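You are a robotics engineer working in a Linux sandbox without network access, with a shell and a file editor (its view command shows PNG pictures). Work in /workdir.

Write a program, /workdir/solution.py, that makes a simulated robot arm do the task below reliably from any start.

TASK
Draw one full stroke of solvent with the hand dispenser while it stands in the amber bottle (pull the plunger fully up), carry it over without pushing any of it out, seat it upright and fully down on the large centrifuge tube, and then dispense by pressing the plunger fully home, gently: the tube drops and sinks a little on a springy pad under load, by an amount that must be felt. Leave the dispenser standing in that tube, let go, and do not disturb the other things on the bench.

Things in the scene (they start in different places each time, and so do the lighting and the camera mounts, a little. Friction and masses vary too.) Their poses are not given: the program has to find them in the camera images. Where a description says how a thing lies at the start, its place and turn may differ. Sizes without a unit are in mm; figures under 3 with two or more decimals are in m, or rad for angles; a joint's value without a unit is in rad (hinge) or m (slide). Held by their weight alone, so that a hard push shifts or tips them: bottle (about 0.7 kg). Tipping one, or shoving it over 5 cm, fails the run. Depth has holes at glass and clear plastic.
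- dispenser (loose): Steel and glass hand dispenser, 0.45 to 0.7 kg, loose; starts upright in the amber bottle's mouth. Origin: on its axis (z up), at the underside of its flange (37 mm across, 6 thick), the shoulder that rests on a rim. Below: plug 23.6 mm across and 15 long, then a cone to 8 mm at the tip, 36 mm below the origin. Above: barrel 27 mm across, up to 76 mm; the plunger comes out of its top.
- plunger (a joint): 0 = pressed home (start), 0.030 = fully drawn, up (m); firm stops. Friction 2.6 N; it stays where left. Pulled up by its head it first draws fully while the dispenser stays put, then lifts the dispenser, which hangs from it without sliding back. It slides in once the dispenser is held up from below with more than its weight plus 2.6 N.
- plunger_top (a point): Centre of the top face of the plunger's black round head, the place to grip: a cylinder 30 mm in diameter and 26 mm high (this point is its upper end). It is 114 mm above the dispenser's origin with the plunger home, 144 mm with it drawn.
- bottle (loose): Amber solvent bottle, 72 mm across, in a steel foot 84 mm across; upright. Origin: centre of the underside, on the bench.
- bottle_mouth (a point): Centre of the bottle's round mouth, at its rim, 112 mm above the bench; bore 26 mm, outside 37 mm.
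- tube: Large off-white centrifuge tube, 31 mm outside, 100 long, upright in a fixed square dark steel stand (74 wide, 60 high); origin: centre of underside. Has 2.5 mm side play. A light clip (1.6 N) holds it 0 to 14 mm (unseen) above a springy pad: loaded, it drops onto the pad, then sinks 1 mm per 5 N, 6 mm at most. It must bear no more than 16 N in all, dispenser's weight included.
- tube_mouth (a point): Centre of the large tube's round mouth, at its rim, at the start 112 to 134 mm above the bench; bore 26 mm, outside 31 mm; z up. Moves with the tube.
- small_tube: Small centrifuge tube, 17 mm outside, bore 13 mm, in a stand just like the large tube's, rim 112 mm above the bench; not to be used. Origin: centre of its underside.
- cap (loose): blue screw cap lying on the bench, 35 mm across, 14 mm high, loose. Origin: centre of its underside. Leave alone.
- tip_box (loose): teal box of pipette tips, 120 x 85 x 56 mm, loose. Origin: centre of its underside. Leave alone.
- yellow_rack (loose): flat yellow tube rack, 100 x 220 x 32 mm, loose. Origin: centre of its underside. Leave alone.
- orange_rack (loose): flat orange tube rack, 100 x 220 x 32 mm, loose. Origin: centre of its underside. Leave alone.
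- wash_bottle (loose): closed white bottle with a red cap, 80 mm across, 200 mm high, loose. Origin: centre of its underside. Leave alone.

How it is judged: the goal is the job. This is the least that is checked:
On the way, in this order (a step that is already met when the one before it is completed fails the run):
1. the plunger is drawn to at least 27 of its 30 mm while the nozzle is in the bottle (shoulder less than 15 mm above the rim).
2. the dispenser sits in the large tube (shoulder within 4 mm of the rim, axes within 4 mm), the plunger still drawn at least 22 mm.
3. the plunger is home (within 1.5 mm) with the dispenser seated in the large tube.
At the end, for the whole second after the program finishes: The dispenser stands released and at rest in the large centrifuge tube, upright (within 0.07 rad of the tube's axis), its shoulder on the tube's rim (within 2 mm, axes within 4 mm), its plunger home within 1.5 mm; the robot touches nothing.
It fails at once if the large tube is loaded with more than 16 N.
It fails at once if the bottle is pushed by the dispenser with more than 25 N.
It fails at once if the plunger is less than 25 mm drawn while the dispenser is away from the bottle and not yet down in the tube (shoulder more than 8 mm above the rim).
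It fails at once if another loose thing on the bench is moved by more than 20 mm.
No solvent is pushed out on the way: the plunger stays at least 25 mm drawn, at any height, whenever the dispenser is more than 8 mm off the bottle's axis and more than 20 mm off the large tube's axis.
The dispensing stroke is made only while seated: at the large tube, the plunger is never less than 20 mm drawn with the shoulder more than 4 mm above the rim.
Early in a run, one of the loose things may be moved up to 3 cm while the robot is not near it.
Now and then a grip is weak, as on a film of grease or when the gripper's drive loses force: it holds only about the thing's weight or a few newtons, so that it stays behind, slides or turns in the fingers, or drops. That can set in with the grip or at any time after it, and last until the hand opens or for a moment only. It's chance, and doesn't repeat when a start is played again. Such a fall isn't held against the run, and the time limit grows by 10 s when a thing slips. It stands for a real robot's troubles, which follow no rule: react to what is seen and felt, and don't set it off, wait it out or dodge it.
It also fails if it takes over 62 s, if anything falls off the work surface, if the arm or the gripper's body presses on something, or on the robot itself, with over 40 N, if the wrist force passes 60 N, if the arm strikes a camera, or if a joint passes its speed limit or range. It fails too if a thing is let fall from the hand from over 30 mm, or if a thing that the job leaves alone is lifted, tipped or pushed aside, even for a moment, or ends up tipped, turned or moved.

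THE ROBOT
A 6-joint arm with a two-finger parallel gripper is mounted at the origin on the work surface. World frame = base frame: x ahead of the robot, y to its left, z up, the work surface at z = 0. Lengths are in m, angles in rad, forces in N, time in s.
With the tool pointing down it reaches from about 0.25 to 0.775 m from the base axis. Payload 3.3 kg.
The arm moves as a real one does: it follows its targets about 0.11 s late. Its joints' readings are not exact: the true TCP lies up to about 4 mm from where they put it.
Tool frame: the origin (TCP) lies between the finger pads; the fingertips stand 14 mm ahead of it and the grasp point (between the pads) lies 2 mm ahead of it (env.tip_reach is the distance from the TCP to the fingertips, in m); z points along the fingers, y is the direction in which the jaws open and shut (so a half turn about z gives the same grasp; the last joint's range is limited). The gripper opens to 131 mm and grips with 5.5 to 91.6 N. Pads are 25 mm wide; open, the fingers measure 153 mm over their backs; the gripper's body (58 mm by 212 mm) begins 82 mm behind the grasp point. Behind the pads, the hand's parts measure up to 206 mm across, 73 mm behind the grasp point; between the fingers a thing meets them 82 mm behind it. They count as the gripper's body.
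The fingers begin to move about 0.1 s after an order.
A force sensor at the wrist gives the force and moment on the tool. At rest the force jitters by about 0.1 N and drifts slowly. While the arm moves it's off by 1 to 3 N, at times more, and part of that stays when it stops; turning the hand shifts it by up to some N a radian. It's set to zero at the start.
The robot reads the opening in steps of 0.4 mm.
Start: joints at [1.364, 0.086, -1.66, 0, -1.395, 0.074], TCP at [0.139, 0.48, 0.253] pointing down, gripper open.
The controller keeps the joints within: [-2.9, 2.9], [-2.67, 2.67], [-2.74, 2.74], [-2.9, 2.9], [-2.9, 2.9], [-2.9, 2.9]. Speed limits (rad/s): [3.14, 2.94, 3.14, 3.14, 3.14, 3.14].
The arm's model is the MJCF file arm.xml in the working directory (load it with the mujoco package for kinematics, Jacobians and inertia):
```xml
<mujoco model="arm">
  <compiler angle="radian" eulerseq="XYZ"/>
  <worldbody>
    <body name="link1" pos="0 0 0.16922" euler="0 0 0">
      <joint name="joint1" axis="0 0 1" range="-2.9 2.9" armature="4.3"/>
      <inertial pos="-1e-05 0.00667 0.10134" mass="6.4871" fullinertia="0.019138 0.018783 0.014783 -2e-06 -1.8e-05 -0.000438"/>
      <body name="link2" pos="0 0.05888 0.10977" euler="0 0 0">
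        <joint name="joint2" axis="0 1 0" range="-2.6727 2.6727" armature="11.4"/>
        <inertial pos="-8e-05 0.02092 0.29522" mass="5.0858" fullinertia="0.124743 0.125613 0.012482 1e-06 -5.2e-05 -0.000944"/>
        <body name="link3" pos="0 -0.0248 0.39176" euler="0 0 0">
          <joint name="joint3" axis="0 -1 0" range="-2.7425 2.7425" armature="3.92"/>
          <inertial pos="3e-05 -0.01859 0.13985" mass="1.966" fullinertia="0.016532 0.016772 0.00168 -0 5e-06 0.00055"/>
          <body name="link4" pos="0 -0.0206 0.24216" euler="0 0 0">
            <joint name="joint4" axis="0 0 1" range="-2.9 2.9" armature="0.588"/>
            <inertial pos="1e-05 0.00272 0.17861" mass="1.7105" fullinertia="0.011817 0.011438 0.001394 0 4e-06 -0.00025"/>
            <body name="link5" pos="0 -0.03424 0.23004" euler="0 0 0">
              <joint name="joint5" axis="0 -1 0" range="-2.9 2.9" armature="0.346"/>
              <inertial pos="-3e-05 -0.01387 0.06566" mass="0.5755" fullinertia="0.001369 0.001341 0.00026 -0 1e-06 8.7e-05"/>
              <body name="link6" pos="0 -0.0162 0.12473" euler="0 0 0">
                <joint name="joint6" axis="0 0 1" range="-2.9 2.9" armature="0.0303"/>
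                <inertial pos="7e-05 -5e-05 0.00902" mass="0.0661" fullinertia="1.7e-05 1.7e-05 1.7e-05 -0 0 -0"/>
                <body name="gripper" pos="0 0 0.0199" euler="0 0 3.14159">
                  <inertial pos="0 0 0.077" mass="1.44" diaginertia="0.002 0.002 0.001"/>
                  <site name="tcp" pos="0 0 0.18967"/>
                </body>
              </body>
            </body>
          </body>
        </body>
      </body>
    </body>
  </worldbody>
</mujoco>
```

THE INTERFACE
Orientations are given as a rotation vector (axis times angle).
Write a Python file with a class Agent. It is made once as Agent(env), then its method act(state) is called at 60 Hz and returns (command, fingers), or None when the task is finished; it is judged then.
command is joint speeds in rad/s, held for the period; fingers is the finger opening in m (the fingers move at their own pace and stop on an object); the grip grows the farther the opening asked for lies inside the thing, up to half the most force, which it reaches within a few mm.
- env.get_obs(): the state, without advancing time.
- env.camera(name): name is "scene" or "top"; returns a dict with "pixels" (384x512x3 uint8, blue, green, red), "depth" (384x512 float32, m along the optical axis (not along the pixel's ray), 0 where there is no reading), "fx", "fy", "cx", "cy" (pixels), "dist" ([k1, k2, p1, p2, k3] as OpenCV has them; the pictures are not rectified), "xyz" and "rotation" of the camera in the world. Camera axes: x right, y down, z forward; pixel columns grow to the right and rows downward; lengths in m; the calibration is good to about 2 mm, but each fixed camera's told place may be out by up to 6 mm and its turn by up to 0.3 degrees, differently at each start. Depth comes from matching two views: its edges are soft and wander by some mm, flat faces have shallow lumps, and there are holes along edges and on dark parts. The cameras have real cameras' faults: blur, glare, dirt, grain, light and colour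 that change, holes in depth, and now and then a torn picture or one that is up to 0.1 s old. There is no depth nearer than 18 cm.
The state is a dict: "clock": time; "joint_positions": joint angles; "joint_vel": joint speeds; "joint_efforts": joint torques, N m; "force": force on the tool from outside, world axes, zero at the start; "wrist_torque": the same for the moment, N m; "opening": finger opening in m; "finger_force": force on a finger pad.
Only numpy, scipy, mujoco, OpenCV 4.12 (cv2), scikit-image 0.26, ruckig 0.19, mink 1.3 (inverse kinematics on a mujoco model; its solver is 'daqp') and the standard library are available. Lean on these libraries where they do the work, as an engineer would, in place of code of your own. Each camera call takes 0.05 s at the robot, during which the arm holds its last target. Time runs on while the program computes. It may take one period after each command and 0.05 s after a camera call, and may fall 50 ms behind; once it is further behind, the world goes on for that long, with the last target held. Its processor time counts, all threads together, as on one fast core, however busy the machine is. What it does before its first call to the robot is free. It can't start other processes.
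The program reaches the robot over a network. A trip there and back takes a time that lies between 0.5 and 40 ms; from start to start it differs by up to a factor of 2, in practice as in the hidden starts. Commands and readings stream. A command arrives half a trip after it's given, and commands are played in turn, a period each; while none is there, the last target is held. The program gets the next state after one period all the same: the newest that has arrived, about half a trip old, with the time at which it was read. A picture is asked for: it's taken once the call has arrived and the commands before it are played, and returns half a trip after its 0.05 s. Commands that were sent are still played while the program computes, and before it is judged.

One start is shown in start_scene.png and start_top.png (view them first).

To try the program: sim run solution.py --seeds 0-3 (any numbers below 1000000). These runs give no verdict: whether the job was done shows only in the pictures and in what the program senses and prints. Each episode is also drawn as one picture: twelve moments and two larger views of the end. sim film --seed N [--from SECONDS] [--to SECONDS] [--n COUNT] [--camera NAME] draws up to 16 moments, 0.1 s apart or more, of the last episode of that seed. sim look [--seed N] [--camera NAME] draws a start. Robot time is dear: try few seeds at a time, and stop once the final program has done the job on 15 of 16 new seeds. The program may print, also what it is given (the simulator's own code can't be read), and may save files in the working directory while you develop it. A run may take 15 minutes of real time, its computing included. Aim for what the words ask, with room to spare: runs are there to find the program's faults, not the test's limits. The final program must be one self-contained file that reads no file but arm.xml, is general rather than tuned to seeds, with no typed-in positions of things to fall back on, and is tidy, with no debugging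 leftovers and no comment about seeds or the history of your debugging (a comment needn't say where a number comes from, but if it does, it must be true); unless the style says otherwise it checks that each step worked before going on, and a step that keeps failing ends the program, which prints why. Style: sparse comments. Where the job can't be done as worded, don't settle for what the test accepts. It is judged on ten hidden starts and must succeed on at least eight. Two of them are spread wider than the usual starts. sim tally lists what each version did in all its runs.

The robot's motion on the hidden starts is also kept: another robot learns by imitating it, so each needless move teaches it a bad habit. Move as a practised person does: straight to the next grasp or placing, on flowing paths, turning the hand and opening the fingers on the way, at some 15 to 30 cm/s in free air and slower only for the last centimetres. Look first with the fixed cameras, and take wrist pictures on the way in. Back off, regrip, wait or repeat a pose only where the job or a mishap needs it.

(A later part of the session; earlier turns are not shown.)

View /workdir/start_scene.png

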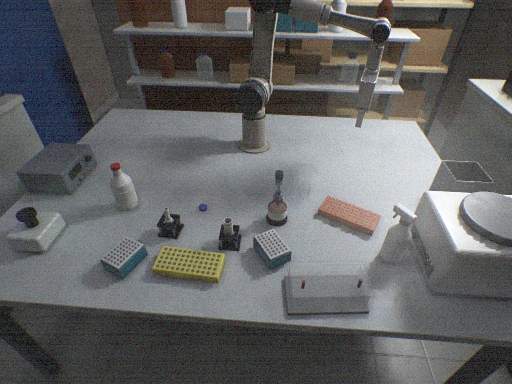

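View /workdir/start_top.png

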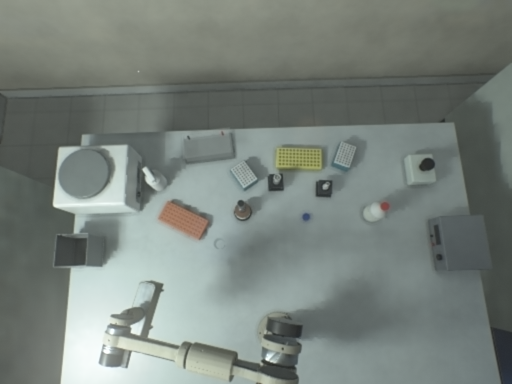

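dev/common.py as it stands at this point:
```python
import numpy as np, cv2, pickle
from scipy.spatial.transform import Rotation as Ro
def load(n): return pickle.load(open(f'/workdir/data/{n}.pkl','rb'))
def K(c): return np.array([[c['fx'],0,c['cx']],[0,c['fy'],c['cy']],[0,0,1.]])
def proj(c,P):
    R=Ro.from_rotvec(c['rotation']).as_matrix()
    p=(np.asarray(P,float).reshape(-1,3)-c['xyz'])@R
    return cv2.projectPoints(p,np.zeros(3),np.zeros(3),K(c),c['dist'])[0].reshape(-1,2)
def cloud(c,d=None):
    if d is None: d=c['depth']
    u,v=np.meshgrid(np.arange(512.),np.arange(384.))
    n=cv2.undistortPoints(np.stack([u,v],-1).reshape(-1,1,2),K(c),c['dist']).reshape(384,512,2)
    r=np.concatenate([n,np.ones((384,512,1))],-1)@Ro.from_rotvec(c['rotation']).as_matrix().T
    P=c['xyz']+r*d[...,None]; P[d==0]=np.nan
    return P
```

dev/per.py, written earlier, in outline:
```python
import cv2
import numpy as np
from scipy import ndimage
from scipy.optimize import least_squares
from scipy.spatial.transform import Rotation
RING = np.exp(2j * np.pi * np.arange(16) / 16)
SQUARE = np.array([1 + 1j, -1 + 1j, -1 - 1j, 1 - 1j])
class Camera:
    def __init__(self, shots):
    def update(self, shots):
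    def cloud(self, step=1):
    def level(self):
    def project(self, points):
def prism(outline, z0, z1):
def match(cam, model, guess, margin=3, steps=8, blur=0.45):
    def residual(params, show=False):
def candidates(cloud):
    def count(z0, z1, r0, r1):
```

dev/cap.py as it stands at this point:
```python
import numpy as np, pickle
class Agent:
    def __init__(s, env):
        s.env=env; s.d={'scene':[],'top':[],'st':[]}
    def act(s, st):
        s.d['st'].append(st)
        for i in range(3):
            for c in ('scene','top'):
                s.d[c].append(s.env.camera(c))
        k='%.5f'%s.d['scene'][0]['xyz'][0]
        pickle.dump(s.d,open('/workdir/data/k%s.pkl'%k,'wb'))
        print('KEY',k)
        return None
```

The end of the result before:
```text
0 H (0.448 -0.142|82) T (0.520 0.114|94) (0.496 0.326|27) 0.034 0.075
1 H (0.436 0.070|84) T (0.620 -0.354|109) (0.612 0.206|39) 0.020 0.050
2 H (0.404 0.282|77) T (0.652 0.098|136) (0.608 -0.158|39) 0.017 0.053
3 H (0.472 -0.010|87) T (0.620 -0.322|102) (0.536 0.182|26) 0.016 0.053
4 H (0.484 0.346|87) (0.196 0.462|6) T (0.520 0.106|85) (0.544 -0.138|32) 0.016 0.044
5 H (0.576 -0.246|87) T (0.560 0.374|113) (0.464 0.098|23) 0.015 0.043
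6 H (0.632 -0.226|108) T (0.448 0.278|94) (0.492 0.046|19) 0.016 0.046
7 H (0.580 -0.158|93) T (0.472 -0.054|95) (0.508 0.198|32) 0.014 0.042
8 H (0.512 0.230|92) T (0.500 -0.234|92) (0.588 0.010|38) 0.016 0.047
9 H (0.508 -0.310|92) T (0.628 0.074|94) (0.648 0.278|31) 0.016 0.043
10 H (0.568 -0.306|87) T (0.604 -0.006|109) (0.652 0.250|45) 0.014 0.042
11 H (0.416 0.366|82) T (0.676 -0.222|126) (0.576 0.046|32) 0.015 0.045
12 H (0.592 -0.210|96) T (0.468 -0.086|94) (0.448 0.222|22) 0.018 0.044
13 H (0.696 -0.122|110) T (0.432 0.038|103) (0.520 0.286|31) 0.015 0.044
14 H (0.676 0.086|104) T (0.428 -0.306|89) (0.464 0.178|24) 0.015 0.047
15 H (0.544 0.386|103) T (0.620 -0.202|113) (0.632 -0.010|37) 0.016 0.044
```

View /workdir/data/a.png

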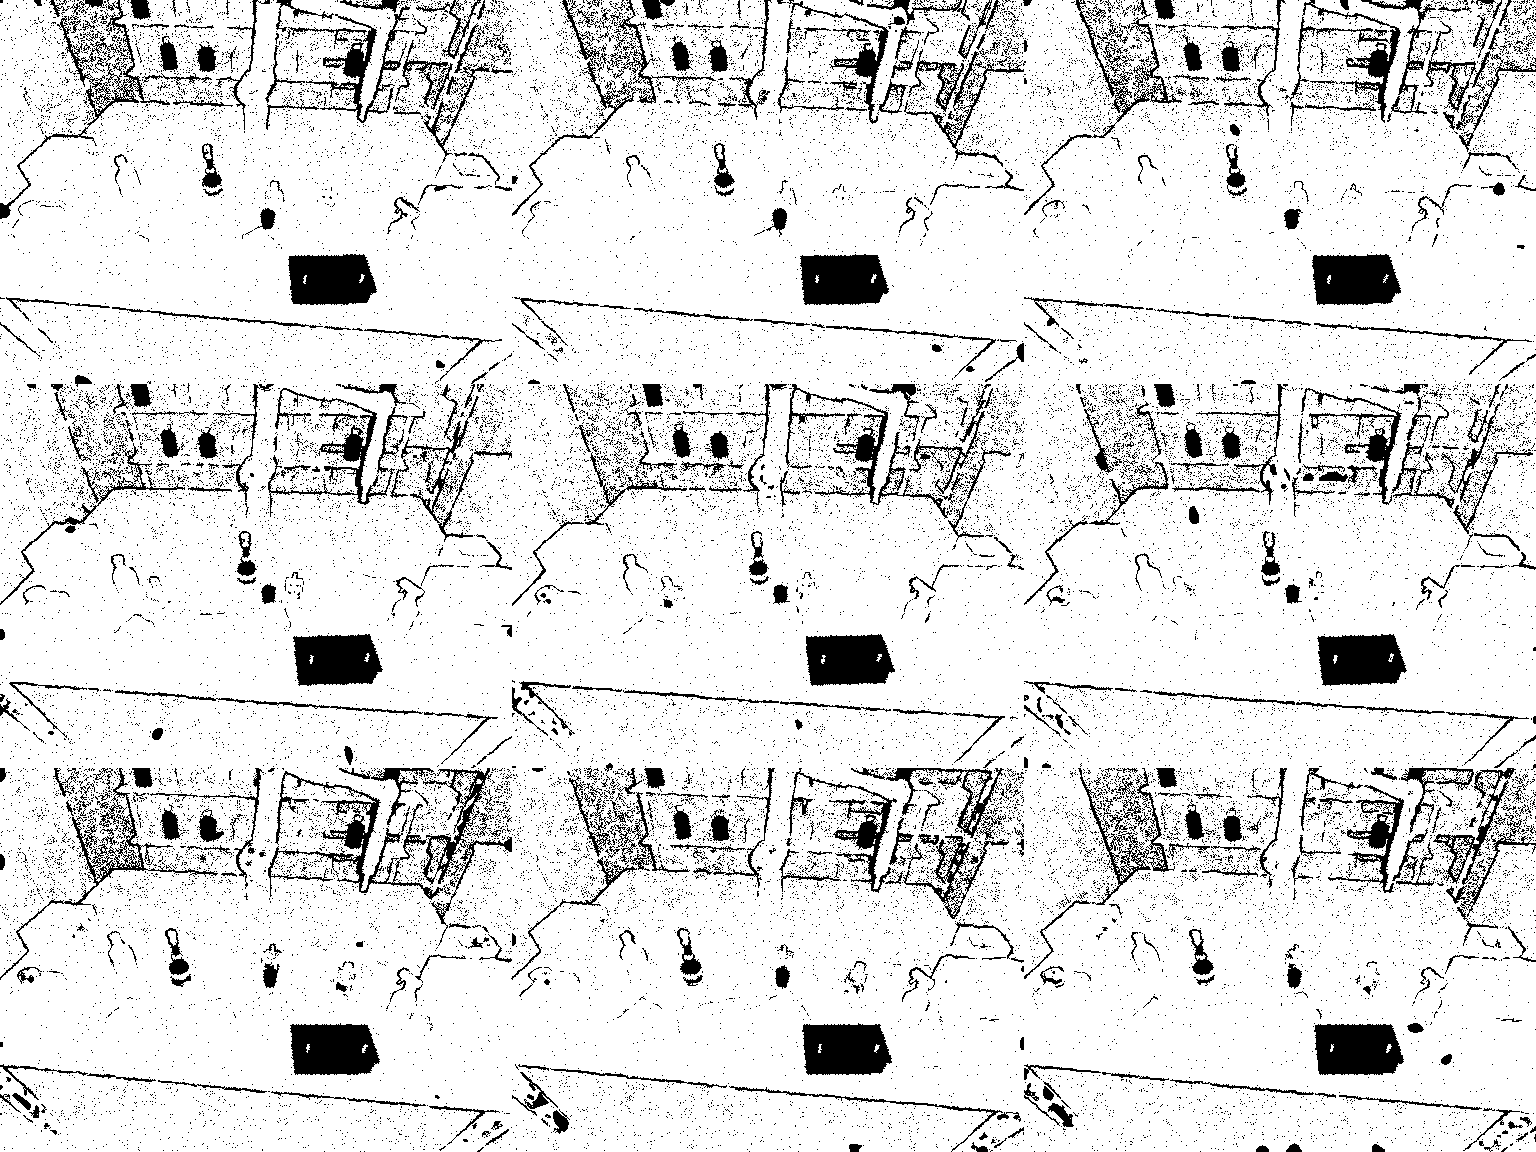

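```bash
cd /workdir/dev; cat > t2.py <<'E'
from common import *
from per import *
import time
def disc(x,y,r,z0,z1,r1=None):
    p=prism(RING*r,z0,z1)
    if r1: p[16:,:2]*=r1/r
    return p+[x,y,0]
def bottle(p,D):
    x,y=p
    return [disc(x,y,.042,0,D[0]),disc(x,y,.036,D[0],D[1]),disc(x,y,.0365,D[1],D[2]),disc(x,y,.036,D[2],D[3],D[8]),disc(x,y,D[9],D[4],D[4]+1e-4),
      disc(x,y,.0185,D[5],.112),disc(x,y,.0185,.112,.118),disc(x,y,.0135,.118,D[6]),disc(x,y,.004,D[6],D[7]),disc(x,y,.0135,D[7],.188),disc(x,y,.015,.2,.226)]
def stand(p,D,r=.0155):
    x,y,a,h=p; sq=SQUARE*np.exp(1j*a*10)
    return [prism(sq*.037,0,D[0])+[x,y,0],prism(sq*D[1],D[0],D[2])+[x,y,0],prism(sq*D[3],D[2],D[4])+[x,y,0],disc(x,y,r,D[4],h),disc(x,y,r-.003,h,h+1e-4)]
S=[]
for i in range(16):
    d=load(f's{i}'); cams=[Camera(d[c][:3]) for c in('scene','top')]
    h,tb=candidates(np.vstack([c.cloud() for c in cams])); S.append((cams,h[0][0],tb[0][0]))
def run(model,D,init,name):
    P=[[init(s,c,D) for c in s[0]] for s in S]
    for it in range(4):
        t=time.time()
        F=[[match(c,lambda p:model(p,D),p) for c,p in zip(s[0],ps)] for s,ps in zip(S,P)]
        P=[[f[0] for f in fs] for fs in F]; print('t',(time.time()-t)/32)
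        box=[D]; fs=[(match(c,lambda p:model(p,box[0]),p,steps=0),p,c.image[150:250].mean()) for s,ps in zip(S,P) for c,p in zip(s[0],ps)]
        def res(d):
            box[0]=d; return np.concatenate([f(p)/m for f,p,m in fs])
        if it<3: D=least_squares(res,D,diff_step=1e-2,max_nfev=5,x_scale=.003,loss='soft_l1',f_scale=.1).x; print(np.round(D*1000,1))
    for i,f in enumerate(F): print(i,np.round(f[0][0]*1000,1),np.round((f[1][0]-f[0][0])*1000,1),round(f[0][1],2),round(f[1][1],2))
    rows=[]
    for f,p,m in fs[:16]:
        px,seen,syn,_=f(p,True); px=px-px.min(0); a=np.zeros((72,68,3)); a[px[:,1],np.minimum(px[:,0],67)]=seen; a[px[:,1],np.minimum(px[:,0]+34,67)]=syn
        rows.append(np.clip(a/m*170,0,255).astype(np.uint8))
    cv2.imwrite(f'../data/{name}.png',cv2.resize(np.vstack([np.hstack(rows[0::2][:6]),np.hstack(rows[1::2][:6])[:36]]),None,fx=5,fy=5,interpolation=cv2.INTER_CUBIC))
    return np.array(P)
B=run(bottle,np.array([8,25,52,75,62,90,135,176,34,33])/1000,lambda s,c,D:s[1],'a')
def ini(s,c,D):
    g=[np.r_[s[2],a/10,.123] for a in np.arange(6)*np.pi/12]; f=match(c,lambda p:stand(p,D),g[0],steps=0)
    return min(g,key=lambda p:(f(p)**2).sum())
T=run(stand,np.array([6,28,50,32,60])/1000,ini,'b')
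rel=(T[:,:,:2]-B); print(np.round((rel[:,1]-rel[:,0])*1000,1).T)
E
export OMP_NUM_THREADS=1; time python t2.py; python -c "
import cv2,numpy as np
cv2.imwrite('../data/a.png',np.vstack([cv2.imread('../data/a.png'),cv2.imread('../data/b.png')]))"
```

View /workdir/data/a.png

```text
t 0.015590235590934753
[  8.7  25.8  64.1  60.   59.3  91.2 131.4 176.7  34.6  35.9]
t 0.00830850750207901
[  8.9  26.1  65.   59.4  58.8  92.  131.5 176.8  34.   35. ]
t 0.007336370646953583
[  9.3  26.3  65.3  59.9  59.   92.2 131.7 176.9  34.4  34.9]
t 0.007339164614677429
0 [ 442.2 -142.2] [6.9 2.1] 0.84 0.78
1 [435.   69.5] [-7.9  4. ] 0.92 0.93
2 [400.5 284.1] [ 1.6 -2.3] 0.81 0.6
3 [466.7  -8.6] [-0.9 -1.3] 0.8 0.76
4 [482.  348.3] [-0.1  0.7] 0.73 0.67
5 [ 574.7 -246.9] [-8.2 -1.5] 0.85 0.8
6 [ 632.4 -228.7] [-3.3  2.7] 0.85 0.87
7 [ 576.6 -160.8] [-3.3 -3.4] 0.77 0.81
8 [512.5 231.9] [-5.7 -6.8] 0.84 0.82
9 [ 499.8 -311.4] [12.2  2.2] 0.88 0.83
10 [ 563.7 -306.7] [-1.1 -9.1] 0.85 0.85
11 [410.5 364.6] [-2.3  1.1] 0.82 0.88
12 [ 590.1 -209.8] [ 2.4 -3. ] 0.9 0.85
13 [ 690. -125.] [7.1 0.7] 0.85 0.84
14 [674.1  85.9] [-2.2  6.6] 0.79 0.87
15 [539.2 386.9] [ 6.2 -1.5] 0.72 0.82
t 0.014865778386592865
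[ 6.5 27.  46.6 31.6 58.5]
t 0.00970381498336792
[ 5.7 27.  46.  31.5 58.1]
t 0.006047993898391724
[ 5.3 27.1 45.8 31.4 57.8]
t 0.005220584571361542
0 [512.  117.1  17.5 119.4] [ 7.5  0.5  0.6 17.8] 0.84 0.83
1 [ 616.9 -357.4   -6.4  113.1] [-3.5  1.1 -1.2  6.8] 0.95 0.88
2 [645.1  97.2 120.7 118.5] [ 3.9 -2.4  1.8 28. ] 0.79 0.85
3 [ 616.8 -324.8  129.7  117.5] [ 1.1 -1.3  1.4  5.2] 0.87 0.9
4 [514.9 103.1 130.8 111.4] [-1.9 -0.1 -1.7 35.2] 0.83 0.87
5 [556.5 374.2 119.8 117.1] [-5.  -0.8 -0.5 36.2] 0.82 0.88
6 [447.1 276.3 142.9 114.5] [  -4.     4.8 -156.6   10. ] 0.88 0.86
7 [472.7 -55.5  25.  117.3] [-4.5 -2.5  2.3 -4.2] 0.85 0.89
8 [ 498.4 -233.2  -11.   115.5] [-3.6 -4.8  2.2  4.9] 0.88 0.89
9 [623.9  70.5  33.2 115.5] [12.7  2.8 -0.6 15.6] 0.83 0.92
10 [599.1  -3.4  26.4 118.1] [ 0.7 -8.6  2.2 16.4] 0.83 0.88
11 [ 675.2 -223.7  126.6  120.6] [-0.3  3.6  2.1 -6.5] 0.88 0.89
12 [463.1 -83.3 125.7 121.7] [ 3.  -3.   0.9 14.7] 0.91 0.94
13 [426.3  40.5 116.7 122.6] [ 6.8 -0.2  0.6 41. ] 0.88 0.91
14 [ 426.8 -310.6   18.2  121. ] [-1.4  6.8 -1.4  5.3] 0.9 0.94
15 [ 617.1 -203.   -13.1  117.3] [ 10.3   1.8 158.7   6. ] 0.91 0.92
[[ 0.7  4.4  2.3  2.  -1.7  3.2 -0.7 -1.2  2.1  0.5  1.8  2.   0.7 -0.3
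   0.7  4.2]
 [-1.6 -2.8 -0.1  0.  -0.7  0.7  2.1  0.9  1.9  0.6  0.5  2.5  0.1 -0.9
   0.2  3.4]]

real	0m8.955s
user	0m8.600s
sys	0m0.276s
```

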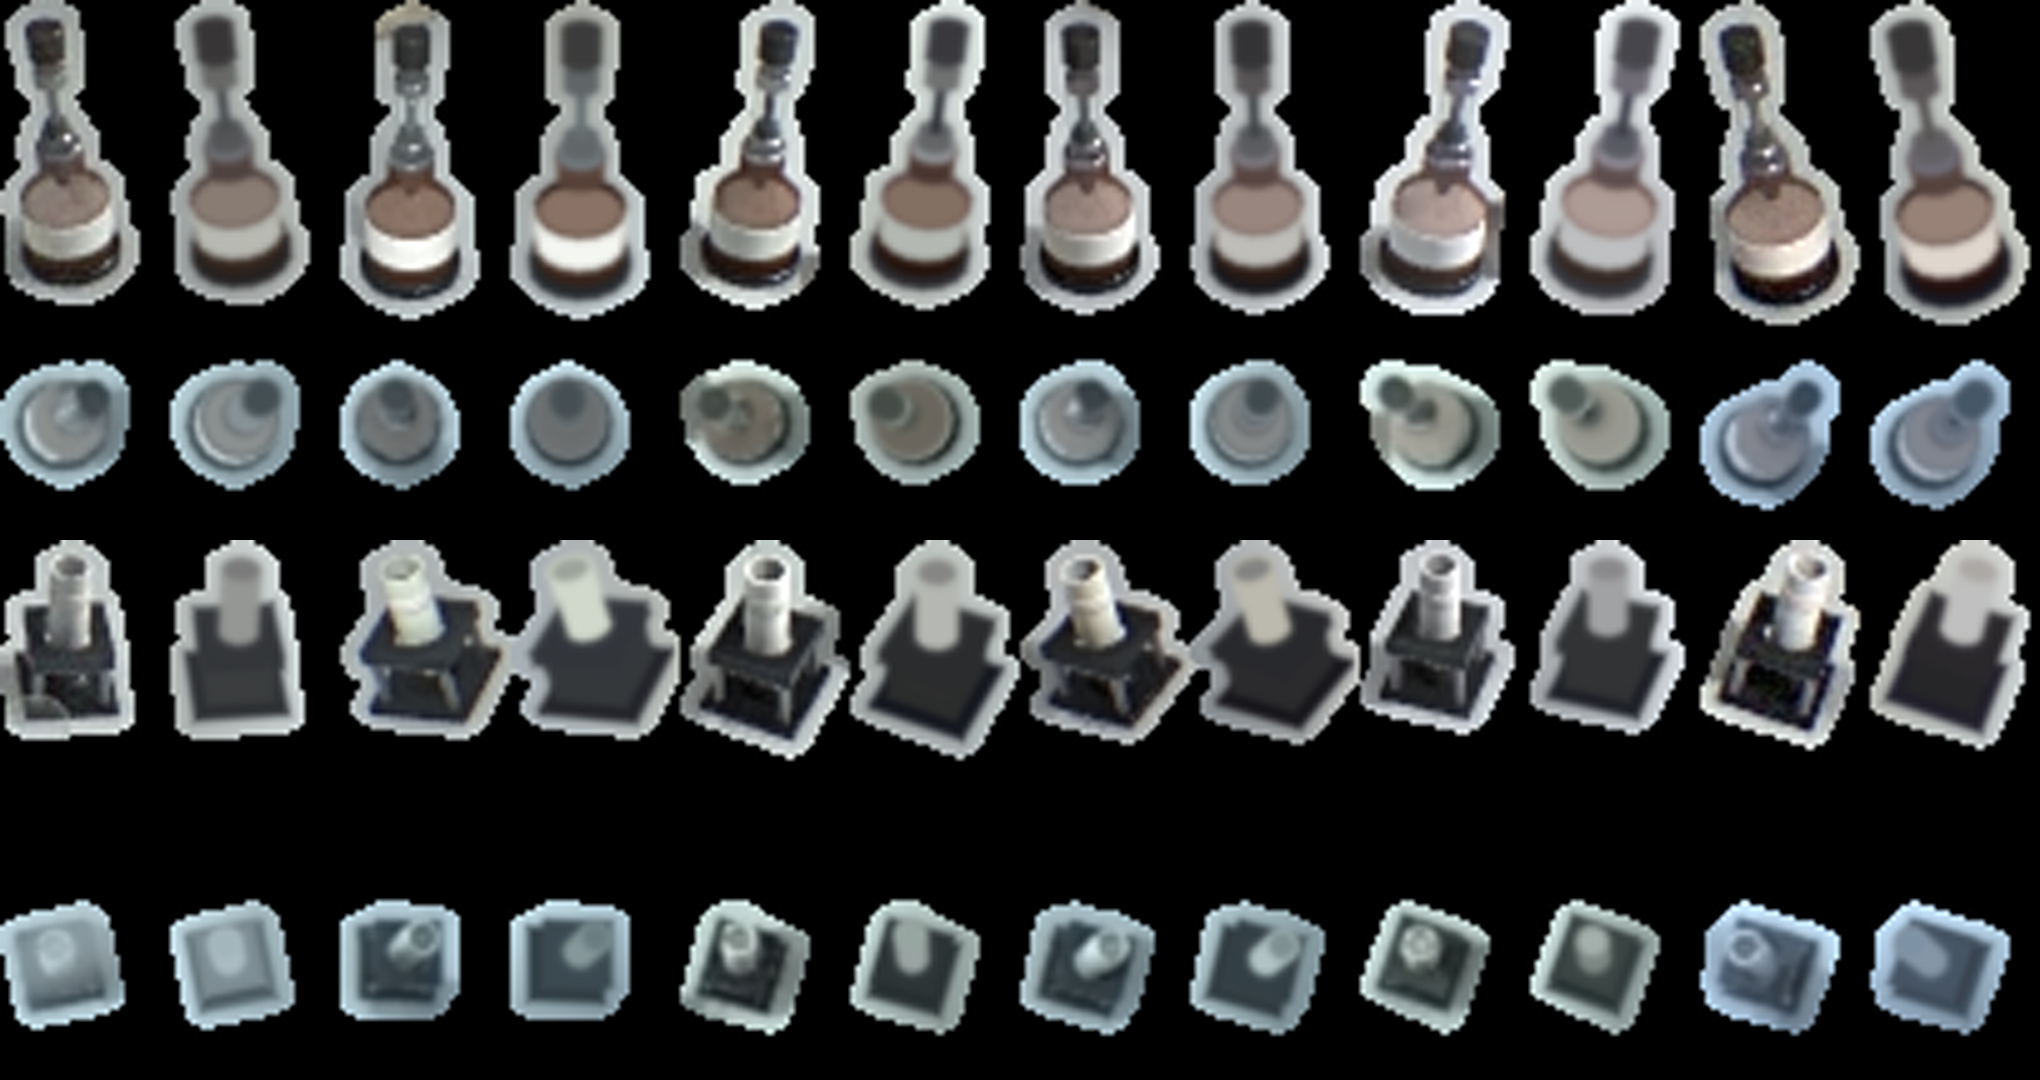

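```bash
cd /workdir/dev; cat > t3.py <<'E'
from common import *
import per
from per import *
exec(open('t2.py').read().split('S=[]')[0].split('import time')[1])
DB=np.array([9,26,65,60,59,92,132,177,34.5,35])/1000; DS=np.array([5.5,27,46,31.5,58])/1000
for sh in (1,.7,.4,0):
    per.SHARE=sh; o=[]
    for i in range(16):
        d=load(f's{i}'); cams=[Camera(d[c][:3]) for c in('scene','top')]
        h,tb=candidates(np.vstack([c.cloud() for c in cams]))
        b=[match(c,lambda p:bottle(p,DB),h[0][0])[0] for c in cams]; o.append(b[1]-b[0])
    print(sh,np.mean(o,0)*1000,np.std(o,0)*1000)
E
OMP_NUM_THREADS=1 python t3.py
cat per.py > p1.py; cat >> p1.py <<'E'
import mujoco, pickle
DT=1/60
def disc(x,y,r,z0,z1): return prism(RING*r,z0,z1)+[x,y,0]
def bottle(p):
    x,y=p
    return [disc(x,y,*np.array(a)/1000) for a in [(42,0,9),(36,9,26),(36.5,26,62),(34.5,59,59.1),(18.5,92,112),(18.5,112,118),(13.5,118,132),(4,132,177),(13.5,177,188),(15,200,226)]]
def stand(p):
    x,y,a,h=p; sq=SQUARE*np.exp(1j*a*10); r=.0155
    return [prism(sq*.037,0,.0055)+[x,y,0],prism(sq*.027,.0055,.046)+[x,y,0],prism(sq*.0315,.046,.058)+[x,y,0],disc(x,y,r,.058,h),disc(x,y,r,h,h+1e-4),disc(x,y,r-.003,h,h+1e-4)]
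class Agent:
    def __init__(s,env):
        s.env=env; s.m=mujoco.MjModel.from_xml_path('arm.xml'); s.d=mujoco.MjData(s.m)
        s.gen=None; s.moves=[]; s.fingers=.131; s.log=[]; s.pics=[]; s.phase='look'; s.extra=np.zeros(4)
    def fk(s,q):
        s.d.qpos[:]=q; mujoco.mj_kinematics(s.m,s.d); mujoco.mj_comPos(s.m,s.d)
        return s.d.site_xpos[0].copy(), s.d.site_xmat[0].reshape(3,3).copy()
    def glide(s,delta,T,ramp,delay=0):
        n=int(round(T/DT)); k=max(1,int(min(ramp,T/2)/DT)); w=np.convolve(np.ones(n-k+1),np.hanning(k+2)[1:-1]); w/=w.sum()
        s.moves.append([np.zeros(4)]*int(delay/DT)+list(np.outer(w,delta)))
    def wait(s,T=0):
        while s.moves: yield
        for _ in range(int(T/DT)): yield
    def snap(s,c='scene'):
        x=s.env.camera(c); s.pics.append((s.phase,c,s.st,x)); return x
    def act(s,st):
        s.st=st
        if s.gen is None:
            s.q=st['joint_positions'].copy(); p,R=s.fk(s.q); s.goal=np.r_[p,np.arctan2(-R[0,1],R[1,1])]; print(s.goal,R.round(3)); s.gen=s.run()
        s.p=s.fk(st['joint_positions'])[0]
        try: next(s.gen)
        except StopIteration:
            pickle.dump((s.log,s.pics,s.info),open('/workdir/data/k%s.pkl'%s.key,'wb')); print('KEY',s.key); return None
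        for m in s.moves: s.goal+=m.pop(0)
        s.moves=[m for m in s.moves if m]
        s.goal+=s.extra*DT; s.extra=np.zeros(4)
        c,n=np.cos(s.goal[3]),np.sin(s.goal[3]); Rg=np.array([[-c,-n,0],[-n,c,0],[0,0,-1]])
        p,R=s.fk(s.q); J=np.zeros((6,6)); mujoco.mj_jacSite(s.m,s.d,J[:3],J[3:],0)
        v=np.linalg.solve(J,np.r_[s.goal[:3]-p,Rotation.from_matrix(Rg@R.T).as_rotvec()])/DT
        v/=max(1,abs(v).max()/2); s.q+=v*DT
        s.log.append(dict(st,goal=s.goal.copy(),p=s.p,phase=s.phase,qc=s.q.copy()))
        return v,s.fingers
    def run(s):
        sh={'scene':[],'top':[]}
        for i in range(3):
            for c in sh: sh[c].append(s.snap(c))
        s.key='%.5f'%sh['scene'][0]['xyz'][0]
        cams=[Camera(sh[c]) for c in sh]; h,tb=candidates(np.vstack([c.cloud() for c in cams]))
        B=np.array([match(c,bottle,h[0][0])[0] for c in cams]); T=[]
        for c in cams:
            g=[np.r_[tb[0][0],a/10,.123] for a in np.arange(6)*np.pi/12]; f=match(c,stand,g[0],steps=0)
            T.append(match(c,stand,min(g,key=lambda p:(f(p)**2).sum()))[0])
        T=np.array(T); print(B,T); s.info=dict(B=B,T=T)
        b=B.mean(0); t=T.mean(0)[:2]; rim=T[0,3]
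        yaw=np.arctan2(*(cams[0].xyz[:2]-b)[::-1])
        yield
        s.phase='approach'; s.fingers=.07
        d=b-s.goal[:2]; Tt=np.linalg.norm(d)/.28+.5
        s.glide([0,0,.285-s.goal[2],0],.8,.4); s.glide([*d,0,yaw-s.goal[3]],Tt,.5); s.glide([0,0,.25-.285,0],.6,.3,Tt-.4)
        yield from s.wait(.2)
        s.snap(); s.snap('top')
        s.phase='down'; s.glide([0,0,.217-.25,0],.6,.3)
        yield from s.wait(.3)
        s.snap();s.snap()
        s.phase='close'; f0=s.st['force'].copy(); s.fingers=.02
        for i in range(90):
            e=s.st['force'][:2]-f0[:2]; n=np.linalg.norm(e); s.extra[:2]=e/n*min(.01,max(0,n-.4)*.003); yield
        s.snap(); sh=s.goal[:2]-b; print('shift',sh)
        s.phase='draw'; s.glide([0,0,.045,0],1.3,.3)
        yield from s.wait(.3)
        s.snap(); s.phase='carry'
        s.glide([0,0,.335-s.goal[2],0],.9,.4); d=t-b; Tt=np.linalg.norm(d)/.25+.5
        s.glide([*d,0,0],Tt,.5,.55); s.glide([0,0,rim+.036+.135+.012-.335,0],.6,.3,.55+Tt-.3)
        yield from s.wait(.4)
        s.snap(); s.phase='insert'; f0=s.st['force'].copy()
        while s.st['force'][2]-f0[2]<12 and s.goal[2]>.195:
            e=s.st['force'][:2]-f0[:2]; n=np.linalg.norm(e); s.extra[:2]=e/n*min(.01,max(0,n-.8)*.003)
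            s.extra[2]=-.02 if s.goal[2]>.222 else -.005
            yield
        s.phase='hold'; yield from s.wait(.5); s.snap()
        s.phase='open'; s.fingers=.07; yield from s.wait(.6)
        s.glide([0,0,.07,0],.7,.3); yield from s.wait(.2); s.snap()
E
cat > run.sh <<'E'
#!/bin/bash
cd /workdir; sim run $1 --seeds $2 | tee data/last.txt; awk '/^seed [0-9]+: /{s=$2; sub(":","",s)} /KEY/{print "mv data/k"$2".pkl data/r"s".pkl"}' data/last.txt | sh
E
cat > plot.py <<'E'
from common import *
import sys
def plot(n,t0=0,t1=99):
    L=[l for l in load(n)[0] if t0<=l['clock']<=t1]; t=np.array([l['clock'] for l in L]); g=lambda k:np.array([l[k] for l in L])
    rows=[('F',g('force')),('M',g('wrist_torque')),('z',np.c_[g('p')[:,2],g('goal')[:,2]]*1000),('goal-p',(g('goal')[:,:3]-g('p'))*1000),('open,ff',np.c_[g('opening')*1000,g('finger_force')])]
    W=1900; out=[]
    for name,Y in rows:
        H=330 if name=='F' else 170
        im=np.full((H,W,3),255,np.uint8); lo,hi=Y.min(),Y.max(); X=(t-t[0])/(t[-1]-t[0])*(W-70)+60; yy=lambda y:H-10-(y-lo)/(hi-lo+1e-9)*(H-20)
        st=10**np.floor(np.log10((hi-lo+1e-9)/2)); st*=1 if (hi-lo)/st<H/18 else 2
        for y in np.arange(np.ceil(lo/st)*st,hi,st): cv2.line(im,(60,int(yy(y))),(W,int(yy(y))),(225,)*3); cv2.putText(im,'%g'%round(y,3),(2,int(yy(y))+4),0,.4,(0,0,0))
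        for s in np.arange(np.ceil(t[0]),t[-1]): x=int(np.interp(s,t,X)); cv2.line(im,(x,0),(x,H),(225,)*3); cv2.putText(im,'%d'%s,(x,H-2),0,.4,(0,0,0))
        for i in range(1,len(L)):
            if L[i]['phase']!=L[i-1]['phase']: cv2.line(im,(int(X[i]),0),(int(X[i]),H),(150,)*3); cv2.putText(im,L[i]['phase'],(int(X[i]),12),0,.45,(0,0,0))
        for j in range(Y.shape[1]): cv2.polylines(im,[np.c_[X,yy(Y[:,j])].astype(np.int32)],False,[(0,0,220),(0,160,0),(220,0,0)][j],1,cv2.LINE_AA)
        cv2.putText(im,n+' '+name,(62,28),0,.5,(0,0,0)); im[-1]=0; out.append(im)
    return np.vstack(out)
if __name__=='__main__':
    o=[]
    for a in sys.argv[1:]:
        a=a.split(':'); o.append(plot(a[0],*map(float,a[1:])))
    cv2.imwrite('/workdir/data/a.png',np.vstack(o))
E
chmod +x run.sh; ./run.sh dev/p1.py 0-1; python plot.py r0 r1
```

View /workdir/data/a.png

```text
1 [ 0.12022374 -0.66161345] [5.58868705 3.90463387]
0.7 [ 0.20665499 -0.58325707] [5.42509585 3.89222707]
0.4 [ 0.27495503 -0.46448372] [5.38903005 3.90532572]
0 [ 0.36022587 -0.33493236] [5.60080841 3.97994276]
seed 0: stopped at 4.93 s: the program stopped with an error, or used up its computing time (4.93 s, 0.12 s of it while the program computed)
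  peaks (forces smoothed over 0.04 s; joint_speed as a share of its limit): {'wrist_N': 1.71, 'joint_speed': 0.53}
  printed:
    /workdir/dev/p1.py:190: RuntimeWarning: invalid value encountered in divide
      e=s.st['force'][:2]-f0[:2]; n=np.linalg.norm(e); s.extra[:2]=e/n*min(.01,max(0,n-.4)*.003); yield
    Traceback (most recent call last):
    ValueError: expected 6 finite numbers
    [ 0.13847714  0.48021606  0.25208624 -1.85159392] [[ 0.277  0.961 -0.   ]
     [ 0.961 -0.277 -0.001]
     [-0.001 -0.    -1.   ]]
    [[ 0.44243695 -0.14217566]
     [ 0.4497013  -0.14014046]] [[0.51230625 0.11712257 0.01774159 0.12252317]
     [0.51926373 0.11778223 0.01790703 0.12479198]]
seed 1: stopped at 4.23 s: the program stopped with an error, or used up its computing time (4.23 s, 0.12 s of it while the program computed)
  peaks (forces smoothed over 0.04 s; joint_speed as a share of its limit): {'wrist_N': 1.67, 'joint_speed': 0.56}
  printed:
    /workdir/dev/p1.py:190: RuntimeWarning: invalid value encountered in divide
      e=s.st['force'][:2]-f0[:2]; n=np.linalg.norm(e); s.extra[:2]=e/n*min(.01,max(0,n-.4)*.003); yield
    Traceback (most recent call last):
    ValueError: expected 6 finite numbers
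    [ 0.13847386  0.48021081  0.25207309 -1.85161225] [[ 0.277  0.961 -0.   ]
     [ 0.961 -0.277 -0.001]
     [-0.001 -0.    -1.   ]]
    [[0.43562404 0.06966031]
     [0.42742945 0.07321323]] [[ 0.61704318 -0.35737643 -0.00627613  0.11364407]
     [ 0.61315551 -0.35624261 -0.00752432  0.11467362]]
seed 0 drawn, picture: /workdir/pics/film_18_0.png
seed 1 drawn, picture: /workdir/pics/film_18_1.png
2 run
Traceback (most recent call last):
  File "/workdir/dev/plot.py", line 21, in <module>
    a=a.split(':'); o.append(plot(a[0],*map(float,a[1:])))
                             ~~~~^^^^^^^^^^^^^^^^^^^^^^^^
  File "/workdir/dev/plot.py", line 4, in plot
    L=[l for l in load(n)[0] if t0<=l['clock']<=t1]; t=np.array([l['clock'] for l in L]); g=lambda k:np.array([l[k] for l in L])
                  ~~~~^^^
  File "/workdir/dev/common.py", line 3, in load
    def load(n): return pickle.load(open(f'/workdir/data/{n}.pkl','rb'))
                                    ~~~~^^^^^^^^^^^^^^^^^^^^^^^^^^^^^^^
FileNotFoundError: [Errno 2] No such file or directory: '/workdir/data/r0.pkl'
```

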